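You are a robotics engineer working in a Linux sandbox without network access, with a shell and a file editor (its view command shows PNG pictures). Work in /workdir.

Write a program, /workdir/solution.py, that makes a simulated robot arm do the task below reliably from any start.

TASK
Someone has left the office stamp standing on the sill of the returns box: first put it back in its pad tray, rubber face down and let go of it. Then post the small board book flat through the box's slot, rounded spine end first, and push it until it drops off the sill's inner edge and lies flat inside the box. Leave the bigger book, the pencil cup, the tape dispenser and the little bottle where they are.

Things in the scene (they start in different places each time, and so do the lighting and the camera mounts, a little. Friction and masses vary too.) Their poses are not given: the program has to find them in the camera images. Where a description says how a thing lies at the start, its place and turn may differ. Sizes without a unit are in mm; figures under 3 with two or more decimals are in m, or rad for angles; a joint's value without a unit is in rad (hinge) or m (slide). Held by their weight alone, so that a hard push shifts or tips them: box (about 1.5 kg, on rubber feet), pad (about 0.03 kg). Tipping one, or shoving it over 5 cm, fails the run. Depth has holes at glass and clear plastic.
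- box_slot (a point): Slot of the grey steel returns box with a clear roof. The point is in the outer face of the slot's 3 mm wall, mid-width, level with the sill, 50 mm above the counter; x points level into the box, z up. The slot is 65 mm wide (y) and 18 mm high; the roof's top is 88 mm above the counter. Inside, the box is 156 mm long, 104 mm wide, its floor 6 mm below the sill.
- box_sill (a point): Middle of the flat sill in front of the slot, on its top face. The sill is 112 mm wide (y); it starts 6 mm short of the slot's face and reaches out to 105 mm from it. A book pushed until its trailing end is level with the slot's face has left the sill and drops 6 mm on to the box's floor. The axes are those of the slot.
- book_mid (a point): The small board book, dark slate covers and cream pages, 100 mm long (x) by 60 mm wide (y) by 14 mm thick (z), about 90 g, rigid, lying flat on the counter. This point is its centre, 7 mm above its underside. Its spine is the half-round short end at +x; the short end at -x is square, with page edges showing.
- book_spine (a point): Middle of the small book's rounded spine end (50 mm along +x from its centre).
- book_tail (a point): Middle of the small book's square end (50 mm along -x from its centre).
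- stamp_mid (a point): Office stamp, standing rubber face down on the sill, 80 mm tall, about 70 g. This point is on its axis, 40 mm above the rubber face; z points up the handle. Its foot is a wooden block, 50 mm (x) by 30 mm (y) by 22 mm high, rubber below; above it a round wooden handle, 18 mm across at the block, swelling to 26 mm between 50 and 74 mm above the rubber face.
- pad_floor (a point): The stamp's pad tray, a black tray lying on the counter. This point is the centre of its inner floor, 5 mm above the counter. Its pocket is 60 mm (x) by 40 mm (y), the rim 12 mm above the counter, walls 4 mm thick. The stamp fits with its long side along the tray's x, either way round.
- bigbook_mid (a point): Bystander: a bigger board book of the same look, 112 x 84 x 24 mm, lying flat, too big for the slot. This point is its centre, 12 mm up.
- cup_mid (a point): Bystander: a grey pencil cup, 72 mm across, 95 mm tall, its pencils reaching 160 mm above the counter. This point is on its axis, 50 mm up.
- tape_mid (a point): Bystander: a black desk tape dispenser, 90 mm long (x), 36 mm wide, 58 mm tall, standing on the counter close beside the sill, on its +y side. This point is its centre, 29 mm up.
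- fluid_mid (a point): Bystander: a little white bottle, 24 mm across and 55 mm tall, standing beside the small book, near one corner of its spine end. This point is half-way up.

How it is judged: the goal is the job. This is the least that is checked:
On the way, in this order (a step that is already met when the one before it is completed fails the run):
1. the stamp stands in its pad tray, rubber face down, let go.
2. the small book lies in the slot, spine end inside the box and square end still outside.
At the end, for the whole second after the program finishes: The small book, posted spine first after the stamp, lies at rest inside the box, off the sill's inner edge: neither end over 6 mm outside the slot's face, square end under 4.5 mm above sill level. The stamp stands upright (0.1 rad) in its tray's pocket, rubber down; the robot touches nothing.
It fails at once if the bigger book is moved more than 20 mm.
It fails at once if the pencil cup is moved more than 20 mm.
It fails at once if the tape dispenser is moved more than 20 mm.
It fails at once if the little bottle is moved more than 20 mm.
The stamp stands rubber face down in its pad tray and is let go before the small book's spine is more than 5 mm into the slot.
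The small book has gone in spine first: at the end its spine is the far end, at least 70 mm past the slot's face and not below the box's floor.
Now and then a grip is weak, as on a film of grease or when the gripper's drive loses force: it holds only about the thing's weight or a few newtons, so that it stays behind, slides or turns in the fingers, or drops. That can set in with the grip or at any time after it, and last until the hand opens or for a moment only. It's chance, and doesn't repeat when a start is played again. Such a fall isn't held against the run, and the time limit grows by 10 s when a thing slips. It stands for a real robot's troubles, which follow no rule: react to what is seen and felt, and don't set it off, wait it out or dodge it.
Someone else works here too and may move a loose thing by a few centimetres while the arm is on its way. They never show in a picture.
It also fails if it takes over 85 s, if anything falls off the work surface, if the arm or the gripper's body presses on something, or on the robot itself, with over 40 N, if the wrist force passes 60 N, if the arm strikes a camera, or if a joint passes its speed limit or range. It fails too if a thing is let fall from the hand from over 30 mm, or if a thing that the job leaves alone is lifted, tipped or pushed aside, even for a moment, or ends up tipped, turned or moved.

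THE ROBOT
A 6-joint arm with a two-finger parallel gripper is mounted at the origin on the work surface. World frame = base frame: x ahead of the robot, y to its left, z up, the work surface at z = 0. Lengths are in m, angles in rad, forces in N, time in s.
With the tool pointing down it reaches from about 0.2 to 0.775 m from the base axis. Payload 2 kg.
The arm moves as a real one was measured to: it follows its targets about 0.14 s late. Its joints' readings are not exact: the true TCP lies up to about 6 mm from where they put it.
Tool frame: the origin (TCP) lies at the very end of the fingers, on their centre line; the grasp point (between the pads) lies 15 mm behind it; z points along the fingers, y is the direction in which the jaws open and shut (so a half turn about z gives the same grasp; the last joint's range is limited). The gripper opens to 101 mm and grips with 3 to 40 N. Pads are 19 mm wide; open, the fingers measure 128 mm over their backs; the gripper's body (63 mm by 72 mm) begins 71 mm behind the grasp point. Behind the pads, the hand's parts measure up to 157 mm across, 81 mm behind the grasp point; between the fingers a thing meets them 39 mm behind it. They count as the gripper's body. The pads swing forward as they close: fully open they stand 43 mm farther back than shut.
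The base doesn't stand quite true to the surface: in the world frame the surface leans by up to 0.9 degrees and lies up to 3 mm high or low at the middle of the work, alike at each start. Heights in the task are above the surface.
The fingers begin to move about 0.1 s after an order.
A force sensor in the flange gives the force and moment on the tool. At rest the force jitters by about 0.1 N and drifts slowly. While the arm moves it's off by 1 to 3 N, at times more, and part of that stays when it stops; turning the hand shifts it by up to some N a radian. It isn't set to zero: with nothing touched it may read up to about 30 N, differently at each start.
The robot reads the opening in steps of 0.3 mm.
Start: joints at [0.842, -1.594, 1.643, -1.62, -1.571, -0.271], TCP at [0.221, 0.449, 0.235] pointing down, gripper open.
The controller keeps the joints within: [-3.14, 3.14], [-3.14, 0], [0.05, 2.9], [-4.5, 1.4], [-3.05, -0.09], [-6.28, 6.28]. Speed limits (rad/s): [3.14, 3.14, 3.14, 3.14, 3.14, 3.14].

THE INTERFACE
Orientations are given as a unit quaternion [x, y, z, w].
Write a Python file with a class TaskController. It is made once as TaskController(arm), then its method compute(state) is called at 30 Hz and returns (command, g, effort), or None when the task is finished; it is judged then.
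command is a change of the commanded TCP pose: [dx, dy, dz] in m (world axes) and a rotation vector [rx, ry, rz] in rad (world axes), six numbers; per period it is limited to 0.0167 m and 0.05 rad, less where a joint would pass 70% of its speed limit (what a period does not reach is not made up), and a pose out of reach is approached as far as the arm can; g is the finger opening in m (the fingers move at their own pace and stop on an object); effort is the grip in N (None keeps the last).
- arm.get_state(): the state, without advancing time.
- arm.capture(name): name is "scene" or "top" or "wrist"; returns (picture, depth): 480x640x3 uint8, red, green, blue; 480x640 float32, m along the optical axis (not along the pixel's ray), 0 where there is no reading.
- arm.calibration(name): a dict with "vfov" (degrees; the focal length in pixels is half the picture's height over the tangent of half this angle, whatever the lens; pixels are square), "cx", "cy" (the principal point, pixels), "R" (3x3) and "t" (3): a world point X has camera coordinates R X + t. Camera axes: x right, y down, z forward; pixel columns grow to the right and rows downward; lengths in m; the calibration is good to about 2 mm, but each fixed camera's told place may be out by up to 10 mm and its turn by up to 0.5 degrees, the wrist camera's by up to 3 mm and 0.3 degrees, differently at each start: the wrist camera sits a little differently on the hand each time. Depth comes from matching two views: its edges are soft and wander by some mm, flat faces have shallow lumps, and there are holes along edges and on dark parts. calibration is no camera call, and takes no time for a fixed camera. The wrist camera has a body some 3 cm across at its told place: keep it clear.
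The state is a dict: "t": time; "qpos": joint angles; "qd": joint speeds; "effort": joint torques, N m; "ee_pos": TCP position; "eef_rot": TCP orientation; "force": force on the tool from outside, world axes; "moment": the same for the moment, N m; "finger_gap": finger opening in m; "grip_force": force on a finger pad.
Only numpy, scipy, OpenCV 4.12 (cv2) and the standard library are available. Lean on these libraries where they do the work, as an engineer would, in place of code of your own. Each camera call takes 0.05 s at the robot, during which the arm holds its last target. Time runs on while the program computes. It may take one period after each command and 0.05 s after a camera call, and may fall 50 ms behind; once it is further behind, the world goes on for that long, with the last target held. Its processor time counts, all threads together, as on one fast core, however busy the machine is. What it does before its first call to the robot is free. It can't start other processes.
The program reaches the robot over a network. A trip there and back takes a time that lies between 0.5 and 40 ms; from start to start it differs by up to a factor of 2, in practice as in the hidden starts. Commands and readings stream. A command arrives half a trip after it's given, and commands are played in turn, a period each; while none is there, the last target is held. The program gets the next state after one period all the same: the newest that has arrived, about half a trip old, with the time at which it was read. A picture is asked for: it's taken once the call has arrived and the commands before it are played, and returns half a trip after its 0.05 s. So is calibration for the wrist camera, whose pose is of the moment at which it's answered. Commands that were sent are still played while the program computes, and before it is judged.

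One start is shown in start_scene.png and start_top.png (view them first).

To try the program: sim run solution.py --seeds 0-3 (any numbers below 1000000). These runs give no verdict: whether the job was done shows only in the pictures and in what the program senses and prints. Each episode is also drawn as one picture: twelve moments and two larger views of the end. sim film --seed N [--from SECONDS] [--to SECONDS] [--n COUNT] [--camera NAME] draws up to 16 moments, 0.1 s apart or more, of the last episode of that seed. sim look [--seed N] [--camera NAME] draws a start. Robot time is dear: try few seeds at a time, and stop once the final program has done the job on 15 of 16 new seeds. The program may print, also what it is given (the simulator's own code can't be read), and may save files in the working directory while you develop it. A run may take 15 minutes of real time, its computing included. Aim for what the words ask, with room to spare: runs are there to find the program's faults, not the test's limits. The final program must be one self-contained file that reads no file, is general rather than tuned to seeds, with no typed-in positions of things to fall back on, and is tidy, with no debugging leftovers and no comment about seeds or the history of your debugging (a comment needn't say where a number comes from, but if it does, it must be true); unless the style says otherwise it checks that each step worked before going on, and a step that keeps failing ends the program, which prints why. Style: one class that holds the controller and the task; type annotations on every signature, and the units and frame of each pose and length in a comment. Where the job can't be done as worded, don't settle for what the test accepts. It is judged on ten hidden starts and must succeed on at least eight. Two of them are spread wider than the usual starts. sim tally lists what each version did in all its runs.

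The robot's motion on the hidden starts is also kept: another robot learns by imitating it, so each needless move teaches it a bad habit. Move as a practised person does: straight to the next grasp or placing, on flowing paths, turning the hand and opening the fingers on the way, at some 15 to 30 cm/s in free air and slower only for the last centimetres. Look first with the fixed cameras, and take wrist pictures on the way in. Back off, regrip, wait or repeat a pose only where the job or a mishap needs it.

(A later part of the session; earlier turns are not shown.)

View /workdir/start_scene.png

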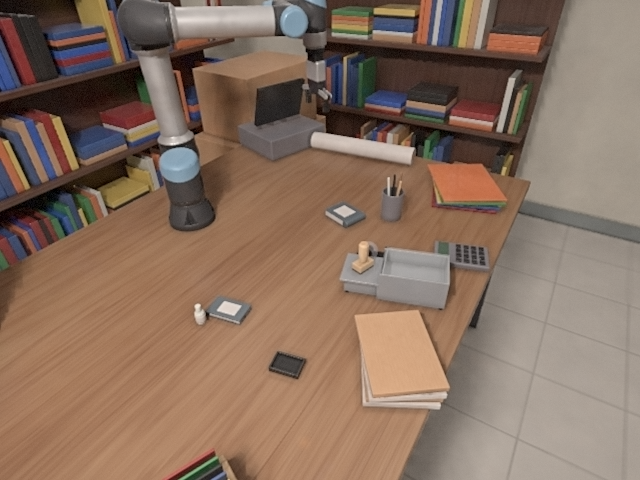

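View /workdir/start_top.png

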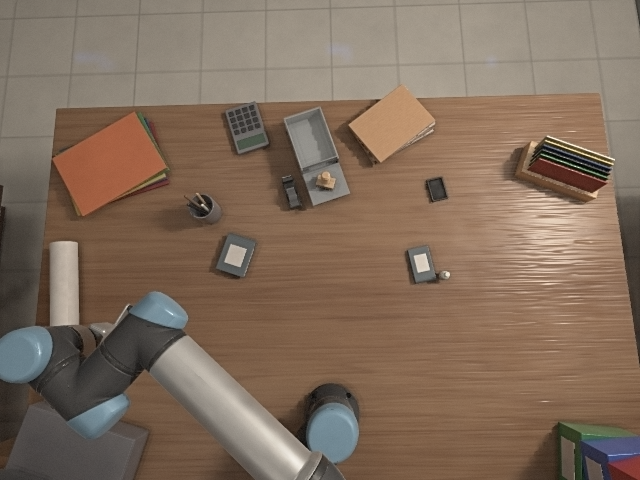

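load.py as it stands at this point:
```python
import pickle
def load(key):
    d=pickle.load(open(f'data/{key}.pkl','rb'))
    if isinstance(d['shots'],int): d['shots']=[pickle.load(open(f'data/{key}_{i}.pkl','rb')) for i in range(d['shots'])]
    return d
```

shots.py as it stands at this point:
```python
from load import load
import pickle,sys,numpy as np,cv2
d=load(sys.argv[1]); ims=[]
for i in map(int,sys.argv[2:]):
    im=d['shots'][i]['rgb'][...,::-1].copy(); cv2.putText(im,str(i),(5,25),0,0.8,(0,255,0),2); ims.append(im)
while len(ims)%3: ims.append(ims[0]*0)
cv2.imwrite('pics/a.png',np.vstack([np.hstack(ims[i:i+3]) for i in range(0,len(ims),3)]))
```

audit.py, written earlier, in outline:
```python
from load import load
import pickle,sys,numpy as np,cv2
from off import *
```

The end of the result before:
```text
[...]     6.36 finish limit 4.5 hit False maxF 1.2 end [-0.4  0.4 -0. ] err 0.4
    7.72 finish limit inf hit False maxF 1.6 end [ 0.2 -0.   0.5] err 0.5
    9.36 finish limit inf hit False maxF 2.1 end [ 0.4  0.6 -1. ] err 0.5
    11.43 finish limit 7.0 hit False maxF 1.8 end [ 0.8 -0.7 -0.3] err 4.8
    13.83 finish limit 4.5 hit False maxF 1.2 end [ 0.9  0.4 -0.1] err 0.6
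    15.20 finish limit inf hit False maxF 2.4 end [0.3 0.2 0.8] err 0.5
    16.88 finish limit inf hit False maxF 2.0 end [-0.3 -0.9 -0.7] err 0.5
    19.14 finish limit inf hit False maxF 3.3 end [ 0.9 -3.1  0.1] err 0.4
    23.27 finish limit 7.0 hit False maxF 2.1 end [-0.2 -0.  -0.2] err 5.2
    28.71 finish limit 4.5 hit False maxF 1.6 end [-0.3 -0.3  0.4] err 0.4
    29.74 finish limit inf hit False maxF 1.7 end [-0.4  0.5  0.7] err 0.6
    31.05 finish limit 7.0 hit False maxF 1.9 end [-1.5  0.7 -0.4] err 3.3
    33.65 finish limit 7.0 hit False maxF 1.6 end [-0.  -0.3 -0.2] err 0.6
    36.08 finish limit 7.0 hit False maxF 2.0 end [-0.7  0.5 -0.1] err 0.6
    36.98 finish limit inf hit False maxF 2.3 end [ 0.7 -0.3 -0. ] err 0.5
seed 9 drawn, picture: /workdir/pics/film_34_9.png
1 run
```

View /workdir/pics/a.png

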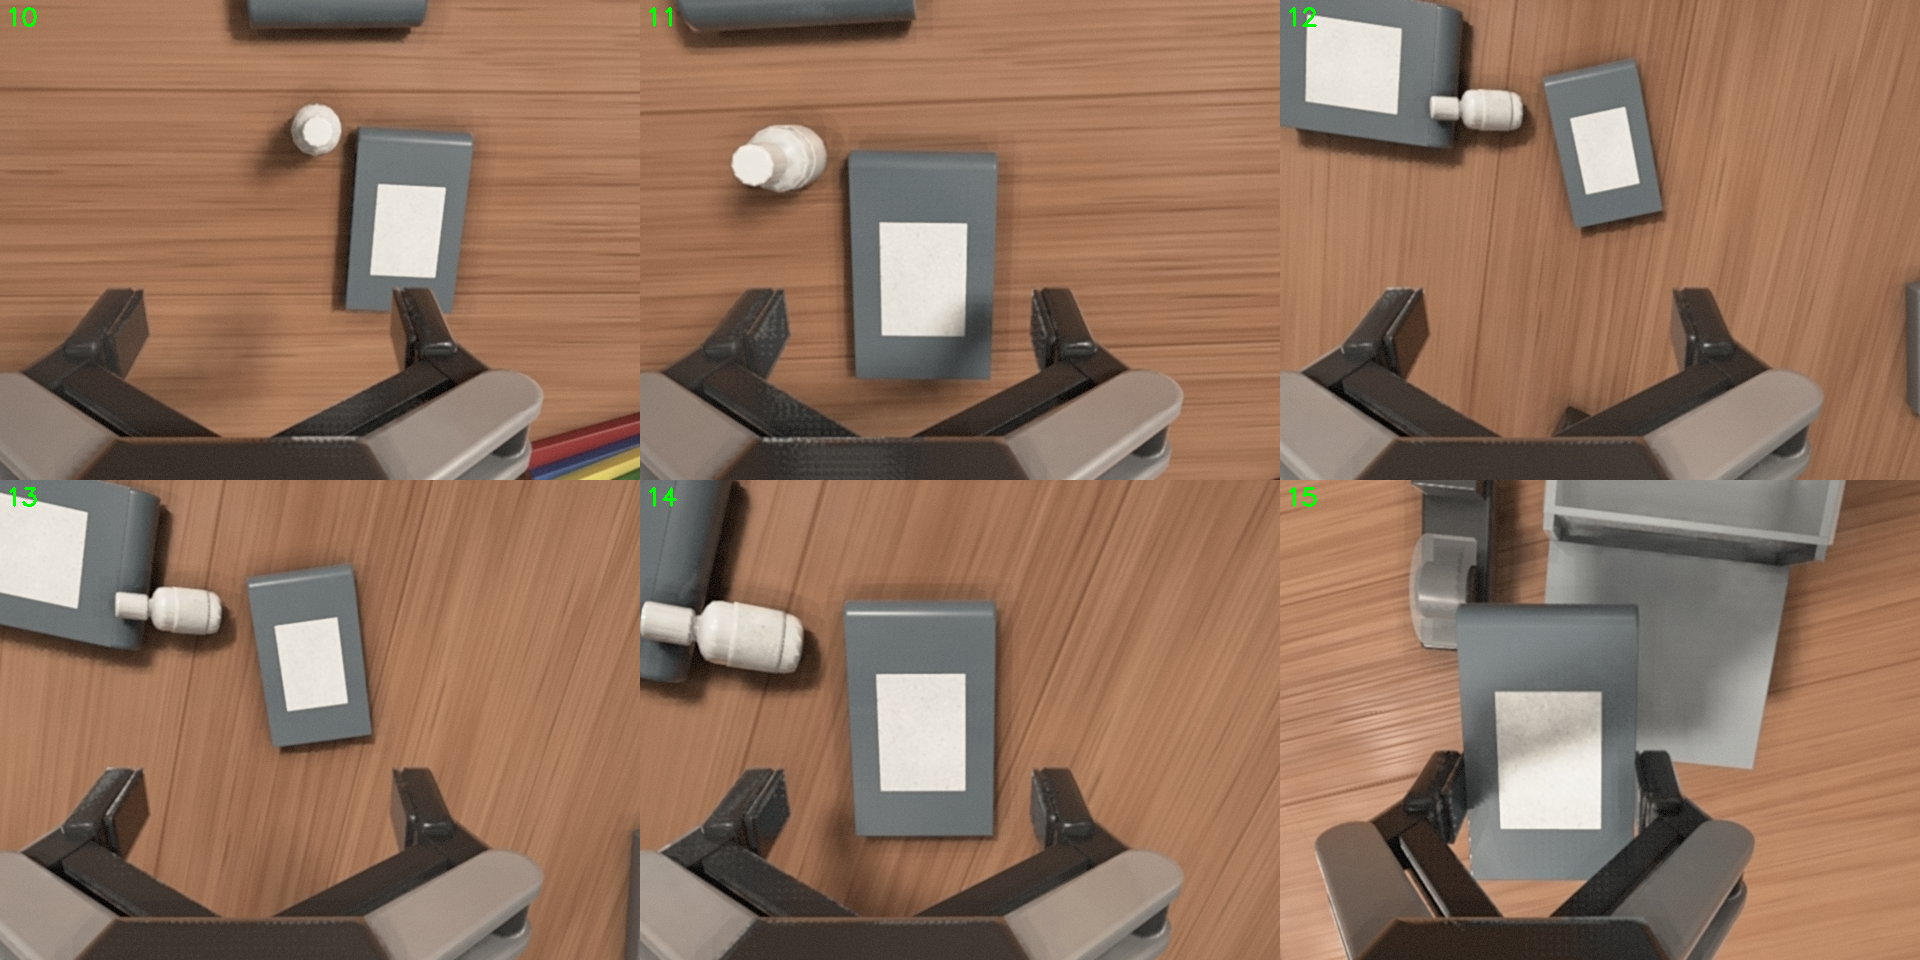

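```bash
cd /workdir; python3 - <<'E'
from load import load
print('\n'.join(l[:110] for l in load('r87376')['lines'] if 4<float(l.split()[0])<30))
E
python3 shots.py r87376 4 5 6 7 15 16 17 18 19
cat > v8.py <<'E'
from audit import *
def tr(frame,ev,arg):
    if frame.f_code.co_name!='_match_rectangle': return None
    def loc(f,e,a):
        if e=='return':
            L=f.f_locals; b=L['best']; sz=L['size']; ab,_=c._sample(v,L['pose'],c._grid((-sz[0]*.35,sz[0]*.35),(-sz[1]*.3,sz[1]*.3),0.002))
            print(f"{'T' if np.linalg.norm((L['pose']-P[n])[:2,3])<0.03 else 'F'} a{b.scores[b.at]/max(L['seen'],1):.2f} f{L['face']:.2f} r{L['rim']:.2f} h{np.nanmedian(ab)*1e3:.1f}",end=' | ')
        return loc
    return loc
for n in ('book','tray'):
  print(n,'top, scene, then top, scene, wrist with the thing hidden')
  for k in range(12):
    d=pickle.load(open(f'data/start{k}.pkl','rb')); c=make(d); c._survey(); P=dict(c.poses)
    for cam,hide in (('top',0),('scene',0),('top',1),('scene',1),('wrist',1)):
        if hide: L=c._lens(cam); px=c._project(L,L.pose,P[n][:3,3])[0].astype(int); cv2.circle(d[cam][1],tuple(px.tolist()),(33 if n=='book' else 22)*(3 if cam=='wrist' else 1),0.7 if cam!='wrist' else 0.2,-1)
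        v=c._look(cam); sys.settrace(tr); c.finders[n](v,c._pose(c.WORK_CENTRE),0.55); sys.settrace(None)
    print()
E
python3 v8.py 2>&1 | grep -v -i warn
```

View /workdir/pics/a.png

```text
4.89 look#4 wrist tcp [385.3 183.6 129.3 y137.5 t0.2]
4.89     held [0.1 -0.1 44.8 y170.9 t0.0] -> [-0.4 -0.2 45.1 y170.1 t0.0]
4.89     tray [330.9 227.4 1.9 y-35.3 t1.2] d[-11.6 -20.6 -3.1 y4.4 t1.2]
5.39 look#5 wrist tcp [343.6 228.5 94.6 y133.4 t0.7]
5.39     held [-0.4 -0.2 45.1 y170.1 t0.0] -> [-0.5 -0.3 45.1 y171.3 t0.0]
5.39     tray [331.0 227.4 1.8 y-35.0 t1.2] d[0.1 0.0 -0.1 y0.3 t0.1]
6.36 finish limit 4.5 hit False maxF 1.2 end [-0.4  0.4 -0. ] err 0.4
6.83 look#6 wrist tcp [331.1 228.6 64.7 y136.3 t1.2]
6.83     stamp NOT FOUND
6.83 RECOVER
7.72 finish limit inf hit False maxF 1.6 end [ 0.2 -0.   0.5] err 0.5
7.72 look#7 wrist tcp [332.9 226.3 149.5 y136.3 t1.2]
7.72     box NOT FOUND
7.72     stamp NOT FOUND
7.72 look#8 top tcp [332.8 226.2 149.8 y136.3 t1.2]
7.72     stamp NOT FOUND
7.72 look#9 scene tcp [332.8 226.2 149.9 y136.3 t1.2]
7.72     stamp NOT FOUND
9.36 finish limit inf hit False maxF 2.1 end [ 0.4  0.6 -1. ] err 0.5
9.36 look#10 wrist tcp [330.8 227.3 259.5 y136.3 t0.0]
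9.36     box [547.6 11.7 48.3 y11.3 t1.2] d[-3.9 0.9 0.1 y0.3 t0.3]
9.36     stamp NOT FOUND
9.36 look#11 top tcp [330.8 227.3 259.8 y136.3 t0.0]
9.36     stamp [359.3 228.5 2.0 y-125.3 t16.4] d[22.7 17.3 -0.1 y-90.3 t16.5]
10.16 look#12 wrist tcp [341.8 231.7 178.6 y135.7 t7.1]
10.16     box NOT FOUND
10.16     stamp NOT FOUND
10.69 look#13 wrist tcp [347.9 234.6 94.3 y134.4 t16.1]
10.69     box NOT FOUND
10.69     stamp [331.1 228.2 0.5 y148.8 t1.1] d[16.6 -22.2 5.4 y-85.8 t16.4]
11.43 finish limit 7.0 hit False maxF 1.8 end [ 0.8 -0.7 -0.3] err 4.8
11.99 grasped stamp gap 25.2 grip 11.2
12.36 look#14 wrist tcp [331.5 228.9 74.5 y134.3 t1.2]
12.36     held [0.1 -0.0 44.7 y-13.8 t0.0] -> [-0.3 -0.2 45.9 y-9.8 t0.0]
12.36     tray [330.7 227.6 1.1 y-35.7 t1.2] d[-0.3 0.1 -0.2 y-0.7 t0.0]
12.89 look#15 wrist tcp [331.4 228.6 93.3 y133.2 t1.2]
12.89     held [-0.3 -0.2 45.9 y-9.8 t0.0] -> [-0.4 -0.3 45.2 y-10.7 t0.0]
12.89     tray [330.7 227.8 0.8 y-36.0 t1.2] d[-0.1 0.1 -0.3 y-0.3 t0.0]
13.83 finish limit 4.5 hit False maxF 1.2 end [ 0.9  0.4 -0.1] err 0.6
14.30 look#16 wrist tcp [330.9 228.9 63.8 y133.3 t1.2]
14.30     stamp NOT FOUND
14.30 RECOVER
15.20 finish limit inf hit False maxF 2.4 end [0.3 0.2 0.8] err 0.5
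15.20 look#17 wrist tcp [332.7 226.6 149.5 y133.4 t1.2]
15.20     box NOT FOUND
15.20     stamp NOT FOUND
15.20 look#18 top tcp [332.7 226.5 149.8 y133.4 t1.2]
15.20     stamp NOT FOUND
15.20 look#19 scene tcp [332.6 226.5 149.9 y133.4 t1.2]
15.20     stamp NOT FOUND
16.88 finish limit inf hit False maxF 2.0 end [-0.3 -0.9 -0.7] err 0.5
16.88 look#20 wrist tcp [330.4 227.7 259.5 y133.4 t0.0]
16.88     box [549.4 12.2 48.3 y11.1 t1.2] d[1.8 0.1 0.1 y-0.2 t0.0]
16.88     stamp NOT FOUND
16.88 look#21 top tcp [330.4 227.7 259.8 y133.4 t0.0]
16.88     stamp NOT FOUND
16.88 look#22 scene tcp [330.3 227.7 259.9 y133.4 t0.0]
16.88     stamp NOT FOUND
19.14 finish limit inf hit False maxF 3.3 end [ 0.9 -3.1  0.1] err 0.4
19.14 look#23 wrist tcp [221.0 448.2 234.9 y63.8 t0.0]
19.14     box NOT FOUND
19.14     stamp [330.3 226.8 1.8 y143.3 t1.2] d[-0.4 0.8 0.1 y-0.7 t0.6]
22.21 look#24 wrist tcp [603.5 -191.8 89.6 y-138.1 t9.5]
22.21     book [626.6 -246.9 8.2 y-131.7 t1.1] d[-0.8 -4.9 1.2 y2.5 t1.1]
22.81 look#25 wrist tcp [632.4 -240.9 30.2 y-132.4 t10.6]
22.81     book [627.3 -247.1 8.3 y-131.6 t1.1] d[-0.3 0.7 0.1 y0.1 t0.0]
23.27 finish limit 7.0 hit False maxF 2.1 end [-0.2 -0.  -0.2] err 5.2
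23.68 grasped book gap 59.3 grip 17.1
26.68 look#26 wrist tcp [491.2 -41.7 102.4 y22.6 t9.0]
26.68     held [10.3 0.0 -12.0 y0.0 t9.7] -> [7.6 0.0 -6.9 y0.0 t13.3]
26.68     box [550.9 12.0 47.8 y10.9 t0.9] d[1.4 -0.5 -0.5 y-0.3 t0.4]
28.71 finish limit 4.5 hit False maxF 1.6 end [-0.3 -0.3  0.4] err 0.4
28.88 RECOVER
29.74 finish limit inf hit False maxF 1.7 end [-0.4  0.5  0.7] err 0.6
29.74 look#27 wrist tcp [477.2 -2.2 138.6 y11.0 t12.7]
29.74     box [550.7 11.5 47.7 y10.9 t0.9] d[-0.2 -0.4 -0.2 y-0.0 t0.0]
29.74     book [484.2 -0.7 55.7 y11.2 t0.9] d[0.2 -0.0 -2.2 y0.3 t0.0]
29.74 look#28 wrist tcp [477.1 -2.2 138.8 y11.0 t12.7]
29.74     book [484.0 -0.7 55.7 y11.1 t0.9] d[-0.1 0.1 0.0 y-0.2 t0.0]
  print(f"{'T' if np.linalg.norm((L['pose']-P[n])[:2,3])<0.03 else 'F'} a{b.scores[b.at]/max(L['seen'],1):.2f} f{L['face']:.2f} r{L['rim']:.2f} h{np.nanmedian(ab)*1e3:.1f}",end=' | ')
book top, scene, then top, scene, wrist with the thing hidden
T a0.73 f0.88 r0.95 h0.6 | T a0.46 f0.93 r0.89 h0.7 | F a0.51 f0.45 r0.72 h5.7 | F a0.48 f0.81 r0.73 h3.5 | F a0.74 f0.04 r0.53 h10.3 | 
T a0.75 f0.91 r1.00 h1.1 | T a0.56 f0.92 r0.90 h1.2 | F a0.58 f0.54 r0.69 h5.1 | F a0.55 f0.52 r0.61 h5.0 | F a1.00 f0.00 r0.30 hnan | 
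T a0.81 f0.90 r1.00 h0.9 | T a0.71 f0.73 r0.80 h2.2 | F a0.52 f0.68 r0.78 h4.1 | F a0.48 f0.69 r0.58 h3.6 | F a1.00 f0.00 r0.32 hnan | 
T a0.77 f0.95 r0.95 h-0.4 | T a0.58 f0.96 r1.00 h1.2 | F a0.62 f0.57 r0.64 h4.7 | F a0.43 f0.64 r0.74 h4.6 | F a0.38 f0.04 r0.48 h53.8 | 
T a0.75 f0.93 r1.00 h-0.1 | T a0.50 f0.75 r0.86 h-1.5 | F a0.51 f0.81 r0.67 h4.2 | F a0.63 f0.34 r0.60 h9.6 | F a0.93 f-0.00 r0.32 hnan | 
T a0.73 f0.92 r1.00 h0.7 | T a0.69 f0.94 r0.93 h0.7 | F a0.49 f0.65 r0.65 h5.0 | F a0.49 f0.70 r0.39 h2.5 | F a0.93 f-0.00 r0.33 hnan | 
T a0.77 f0.94 r1.00 h0.6 | T a0.57 f0.74 r1.00 h-1.9 | F a0.54 f0.59 r0.59 h4.9 | F a0.40 f0.41 r0.70 h4.4 | F a0.93 f-0.00 r0.34 hnan | 
T a0.74 f0.83 r1.00 h-0.3 | T a0.73 f0.94 r0.97 h0.6 | F a0.57 f0.57 r0.44 h4.2 | F a0.36 f0.56 r0.74 h5.5 | F a0.76 f0.04 r0.35 h35.3 | 
T a0.79 f0.94 r0.98 h0.2 | T a0.53 f0.91 r0.90 h-2.1 | F a0.56 f0.67 r0.75 h4.4 | F a0.49 f0.50 r0.47 h5.0 | F a1.00 f0.00 r0.32 hnan | 
T a0.76 f0.95 r1.00 h1.3 | T a0.73 f0.90 r0.94 h-0.2 | F a0.51 f0.43 r0.82 h4.9 | F a0.56 f0.61 r0.58 h4.4 | F a1.00 f0.00 r0.29 hnan | 
T a0.68 f0.88 r0.98 h1.2 | T a0.72 f0.87 r1.00 h-1.2 | F a0.66 f0.62 r0.48 h4.2 | F a0.53 f0.54 r0.69 h3.9 | F a1.00 f0.00 r0.30 hnan | 
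T a0.68 f0.87 r0.98 h0.9 | T a0.57 f0.98 r1.00 h0.9 | F a0.47 f0.71 r0.74 h3.9 | F a0.47 f0.54 r0.68 h2.1 | F a1.00 f0.00 r0.30 hnan | 
tray top, scene, then top, scene, wrist with the thing hidden
T a0.60 f0.97 r1.00 h-5.9 | T a0.64 f0.97 r1.00 h-5.9 | F a0.51 f0.50 r0.67 h6.2 | F a0.46 f0.66 r0.69 h3.9 | F a0.73 f0.18 r0.57 h12.0 | 
T a0.67 f0.96 r1.00 h-6.6 | F a0.49 f0.74 r0.75 h2.5 | F a0.65 f0.25 r0.59 h13.2 | F a0.45 f0.71 r0.75 h2.5 | F a1.00 f0.00 r0.40 hnan | 
T a0.44 f0.97 r1.00 h-7.1 | T a0.39 f0.92 r1.00 h-6.2 | F a0.46 f0.26 r0.88 h12.1 | F a0.51 f0.61 r0.50 h2.2 | F a0.52 f0.15 r0.59 h12.1 | 
T a0.61 f1.00 r1.00 h-6.4 | T a0.54 f1.00 r1.00 h-6.0 | F a0.48 f0.52 r0.70 h6.0 | F a0.52 f0.75 r0.70 h3.0 | F a0.80 f-0.02 r0.57 hnan | 
T a0.63 f0.94 r1.00 h-7.3 | T a0.51 f0.97 r1.00 h-6.2 | F a0.47 f0.24 r0.87 h16.2 | F a0.48 f0.55 r0.55 h3.0 | F a0.89 f-0.01 r0.55 hnan | 
T a0.73 f0.95 r1.00 h-6.2 | T a0.47 f0.85 r0.86 h-6.2 | F a0.51 f0.69 r0.46 h6.2 | F a0.49 f0.82 r0.42 h5.1 | F a0.75 f-0.02 r0.56 hnan | 
T a0.63 f0.98 r1.00 h-5.0 | T a0.49 f0.99 r1.00 h-6.9 | F a0.40 f0.69 r0.52 h6.2 | F a0.44 f0.60 r0.71 h3.2 | F a0.80 f0.11 r0.38 h11.5 | 
T a0.62 f0.98 r1.00 h-5.1 | T a0.58 f0.83 r0.66 h-5.4 | F a0.48 f0.45 r0.67 h4.6 | F a0.48 f0.69 r0.70 h3.5 | F a0.68 f0.18 r0.36 h29.2 | 
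T a0.58 f0.99 r1.00 h-6.5 | T a0.55 f0.99 r1.00 h-6.7 | F a0.28 f0.79 r0.71 h5.8 | F a0.59 f0.58 r0.36 h6.8 | F a0.89 f-0.01 r0.54 hnan | 
T a0.55 f1.00 r1.00 h-7.0 | F a0.46 f0.62 r0.68 h2.4 | F a0.52 f0.20 r0.87 h10.9 | F a0.46 f0.62 r0.68 h2.5 | F a0.88 f-0.01 r0.51 hnan | 
T a0.40 f0.97 r1.00 h-7.1 | F a0.51 f0.54 r0.67 h3.3 | F a0.73 f0.25 r0.61 h11.3 | F a0.51 f0.55 r0.67 h3.3 | F a0.81 f-0.02 r0.61 hnan | 
T a0.51 f1.00 r1.00 h-6.8 | T a0.44 f0.96 r1.00 h-6.1 | F a0.38 f0.82 r0.71 h5.5 | F a0.57 f0.86 r0.39 h3.9 | F a0.57 f0.07 r0.55 h50.1 |
```

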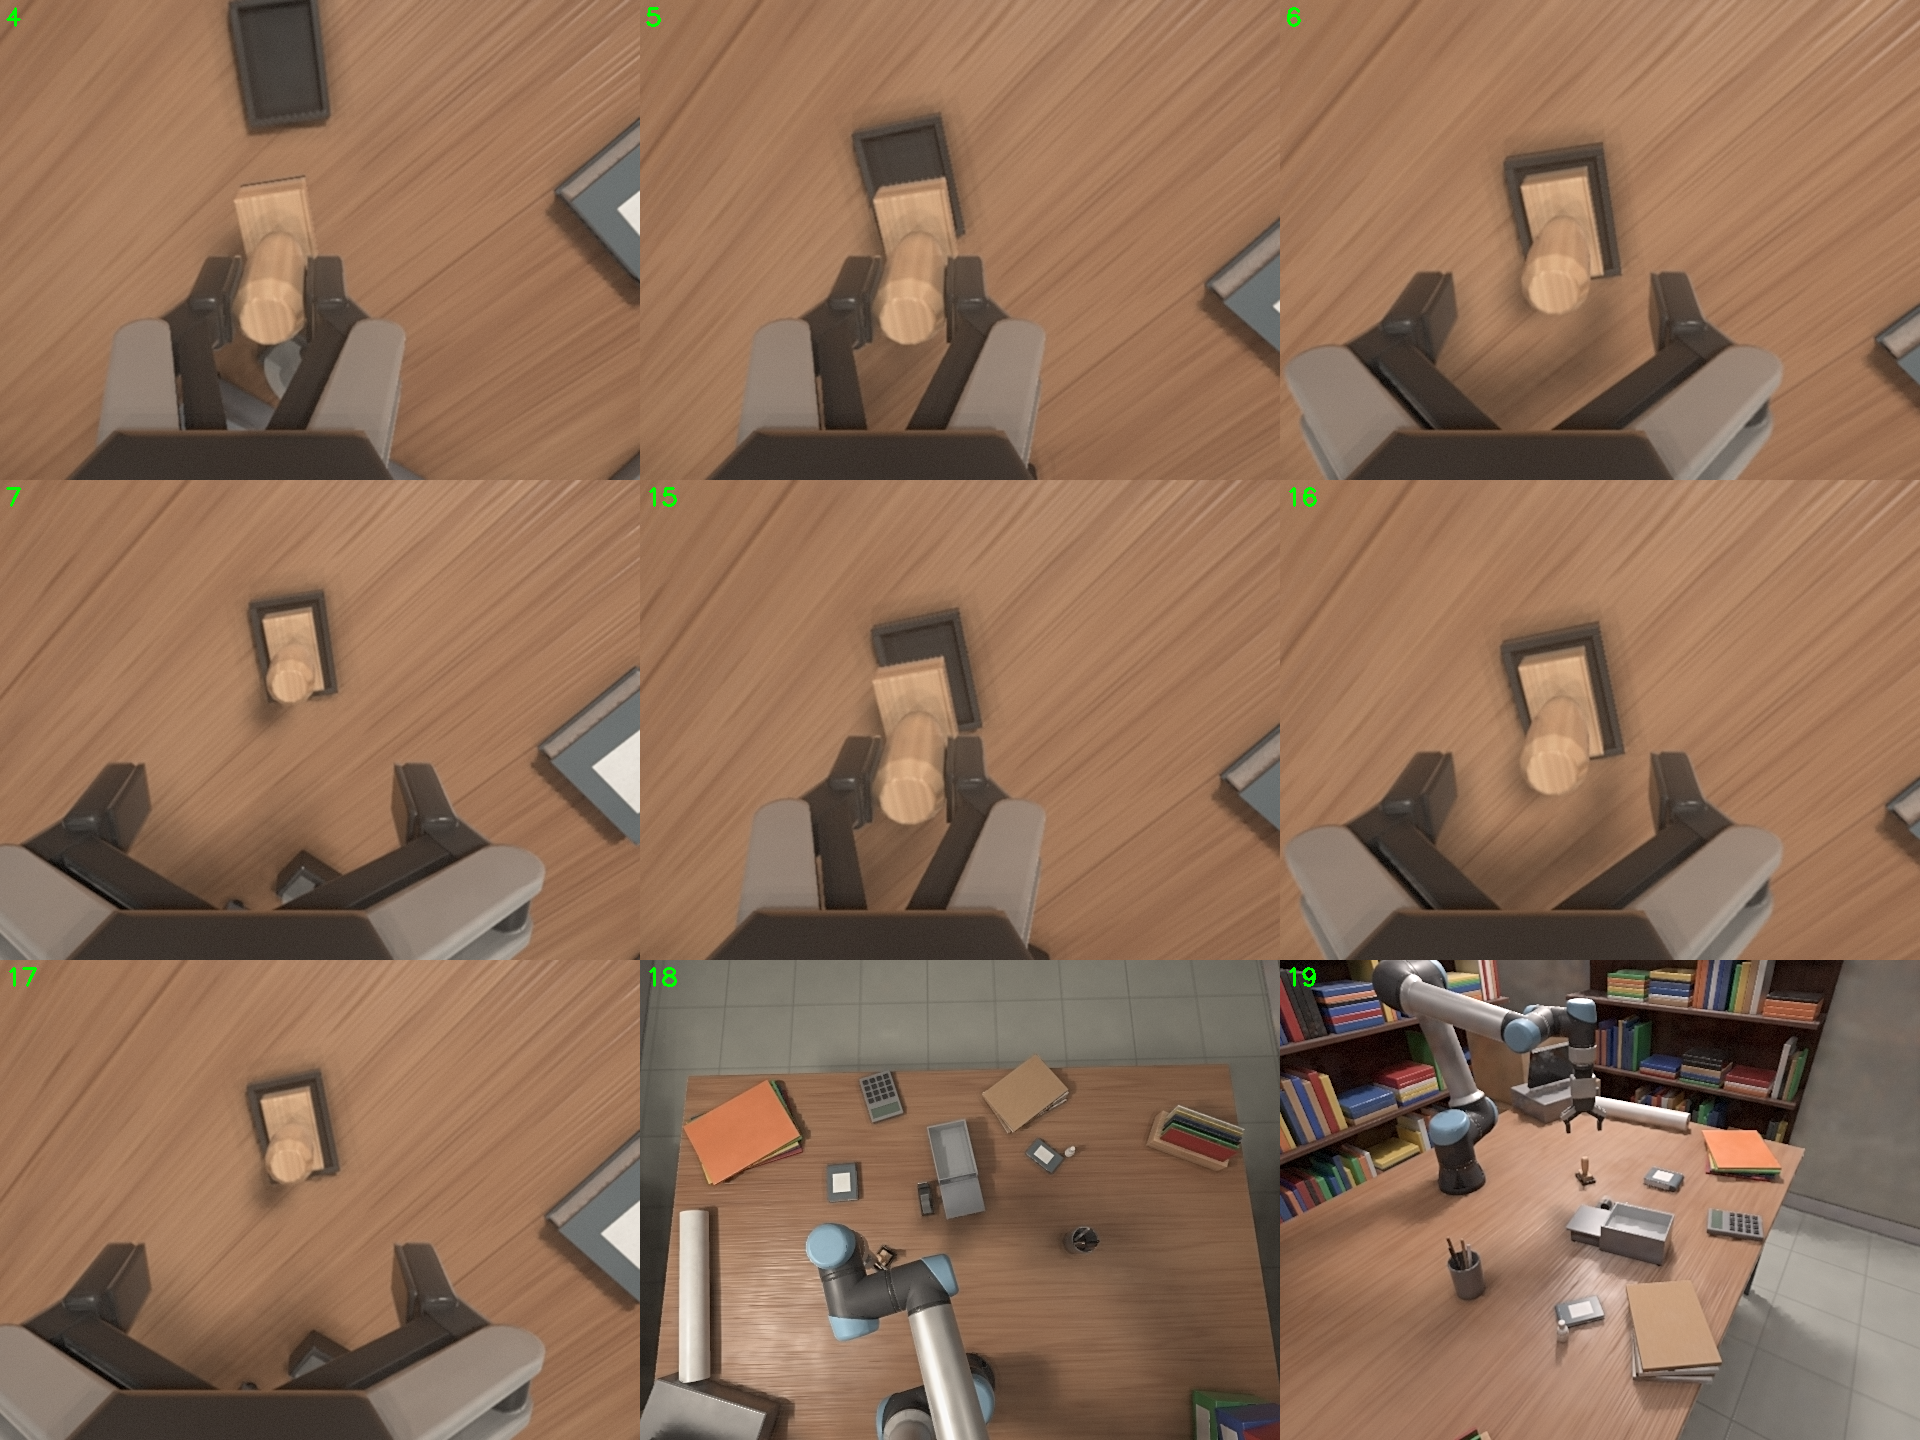

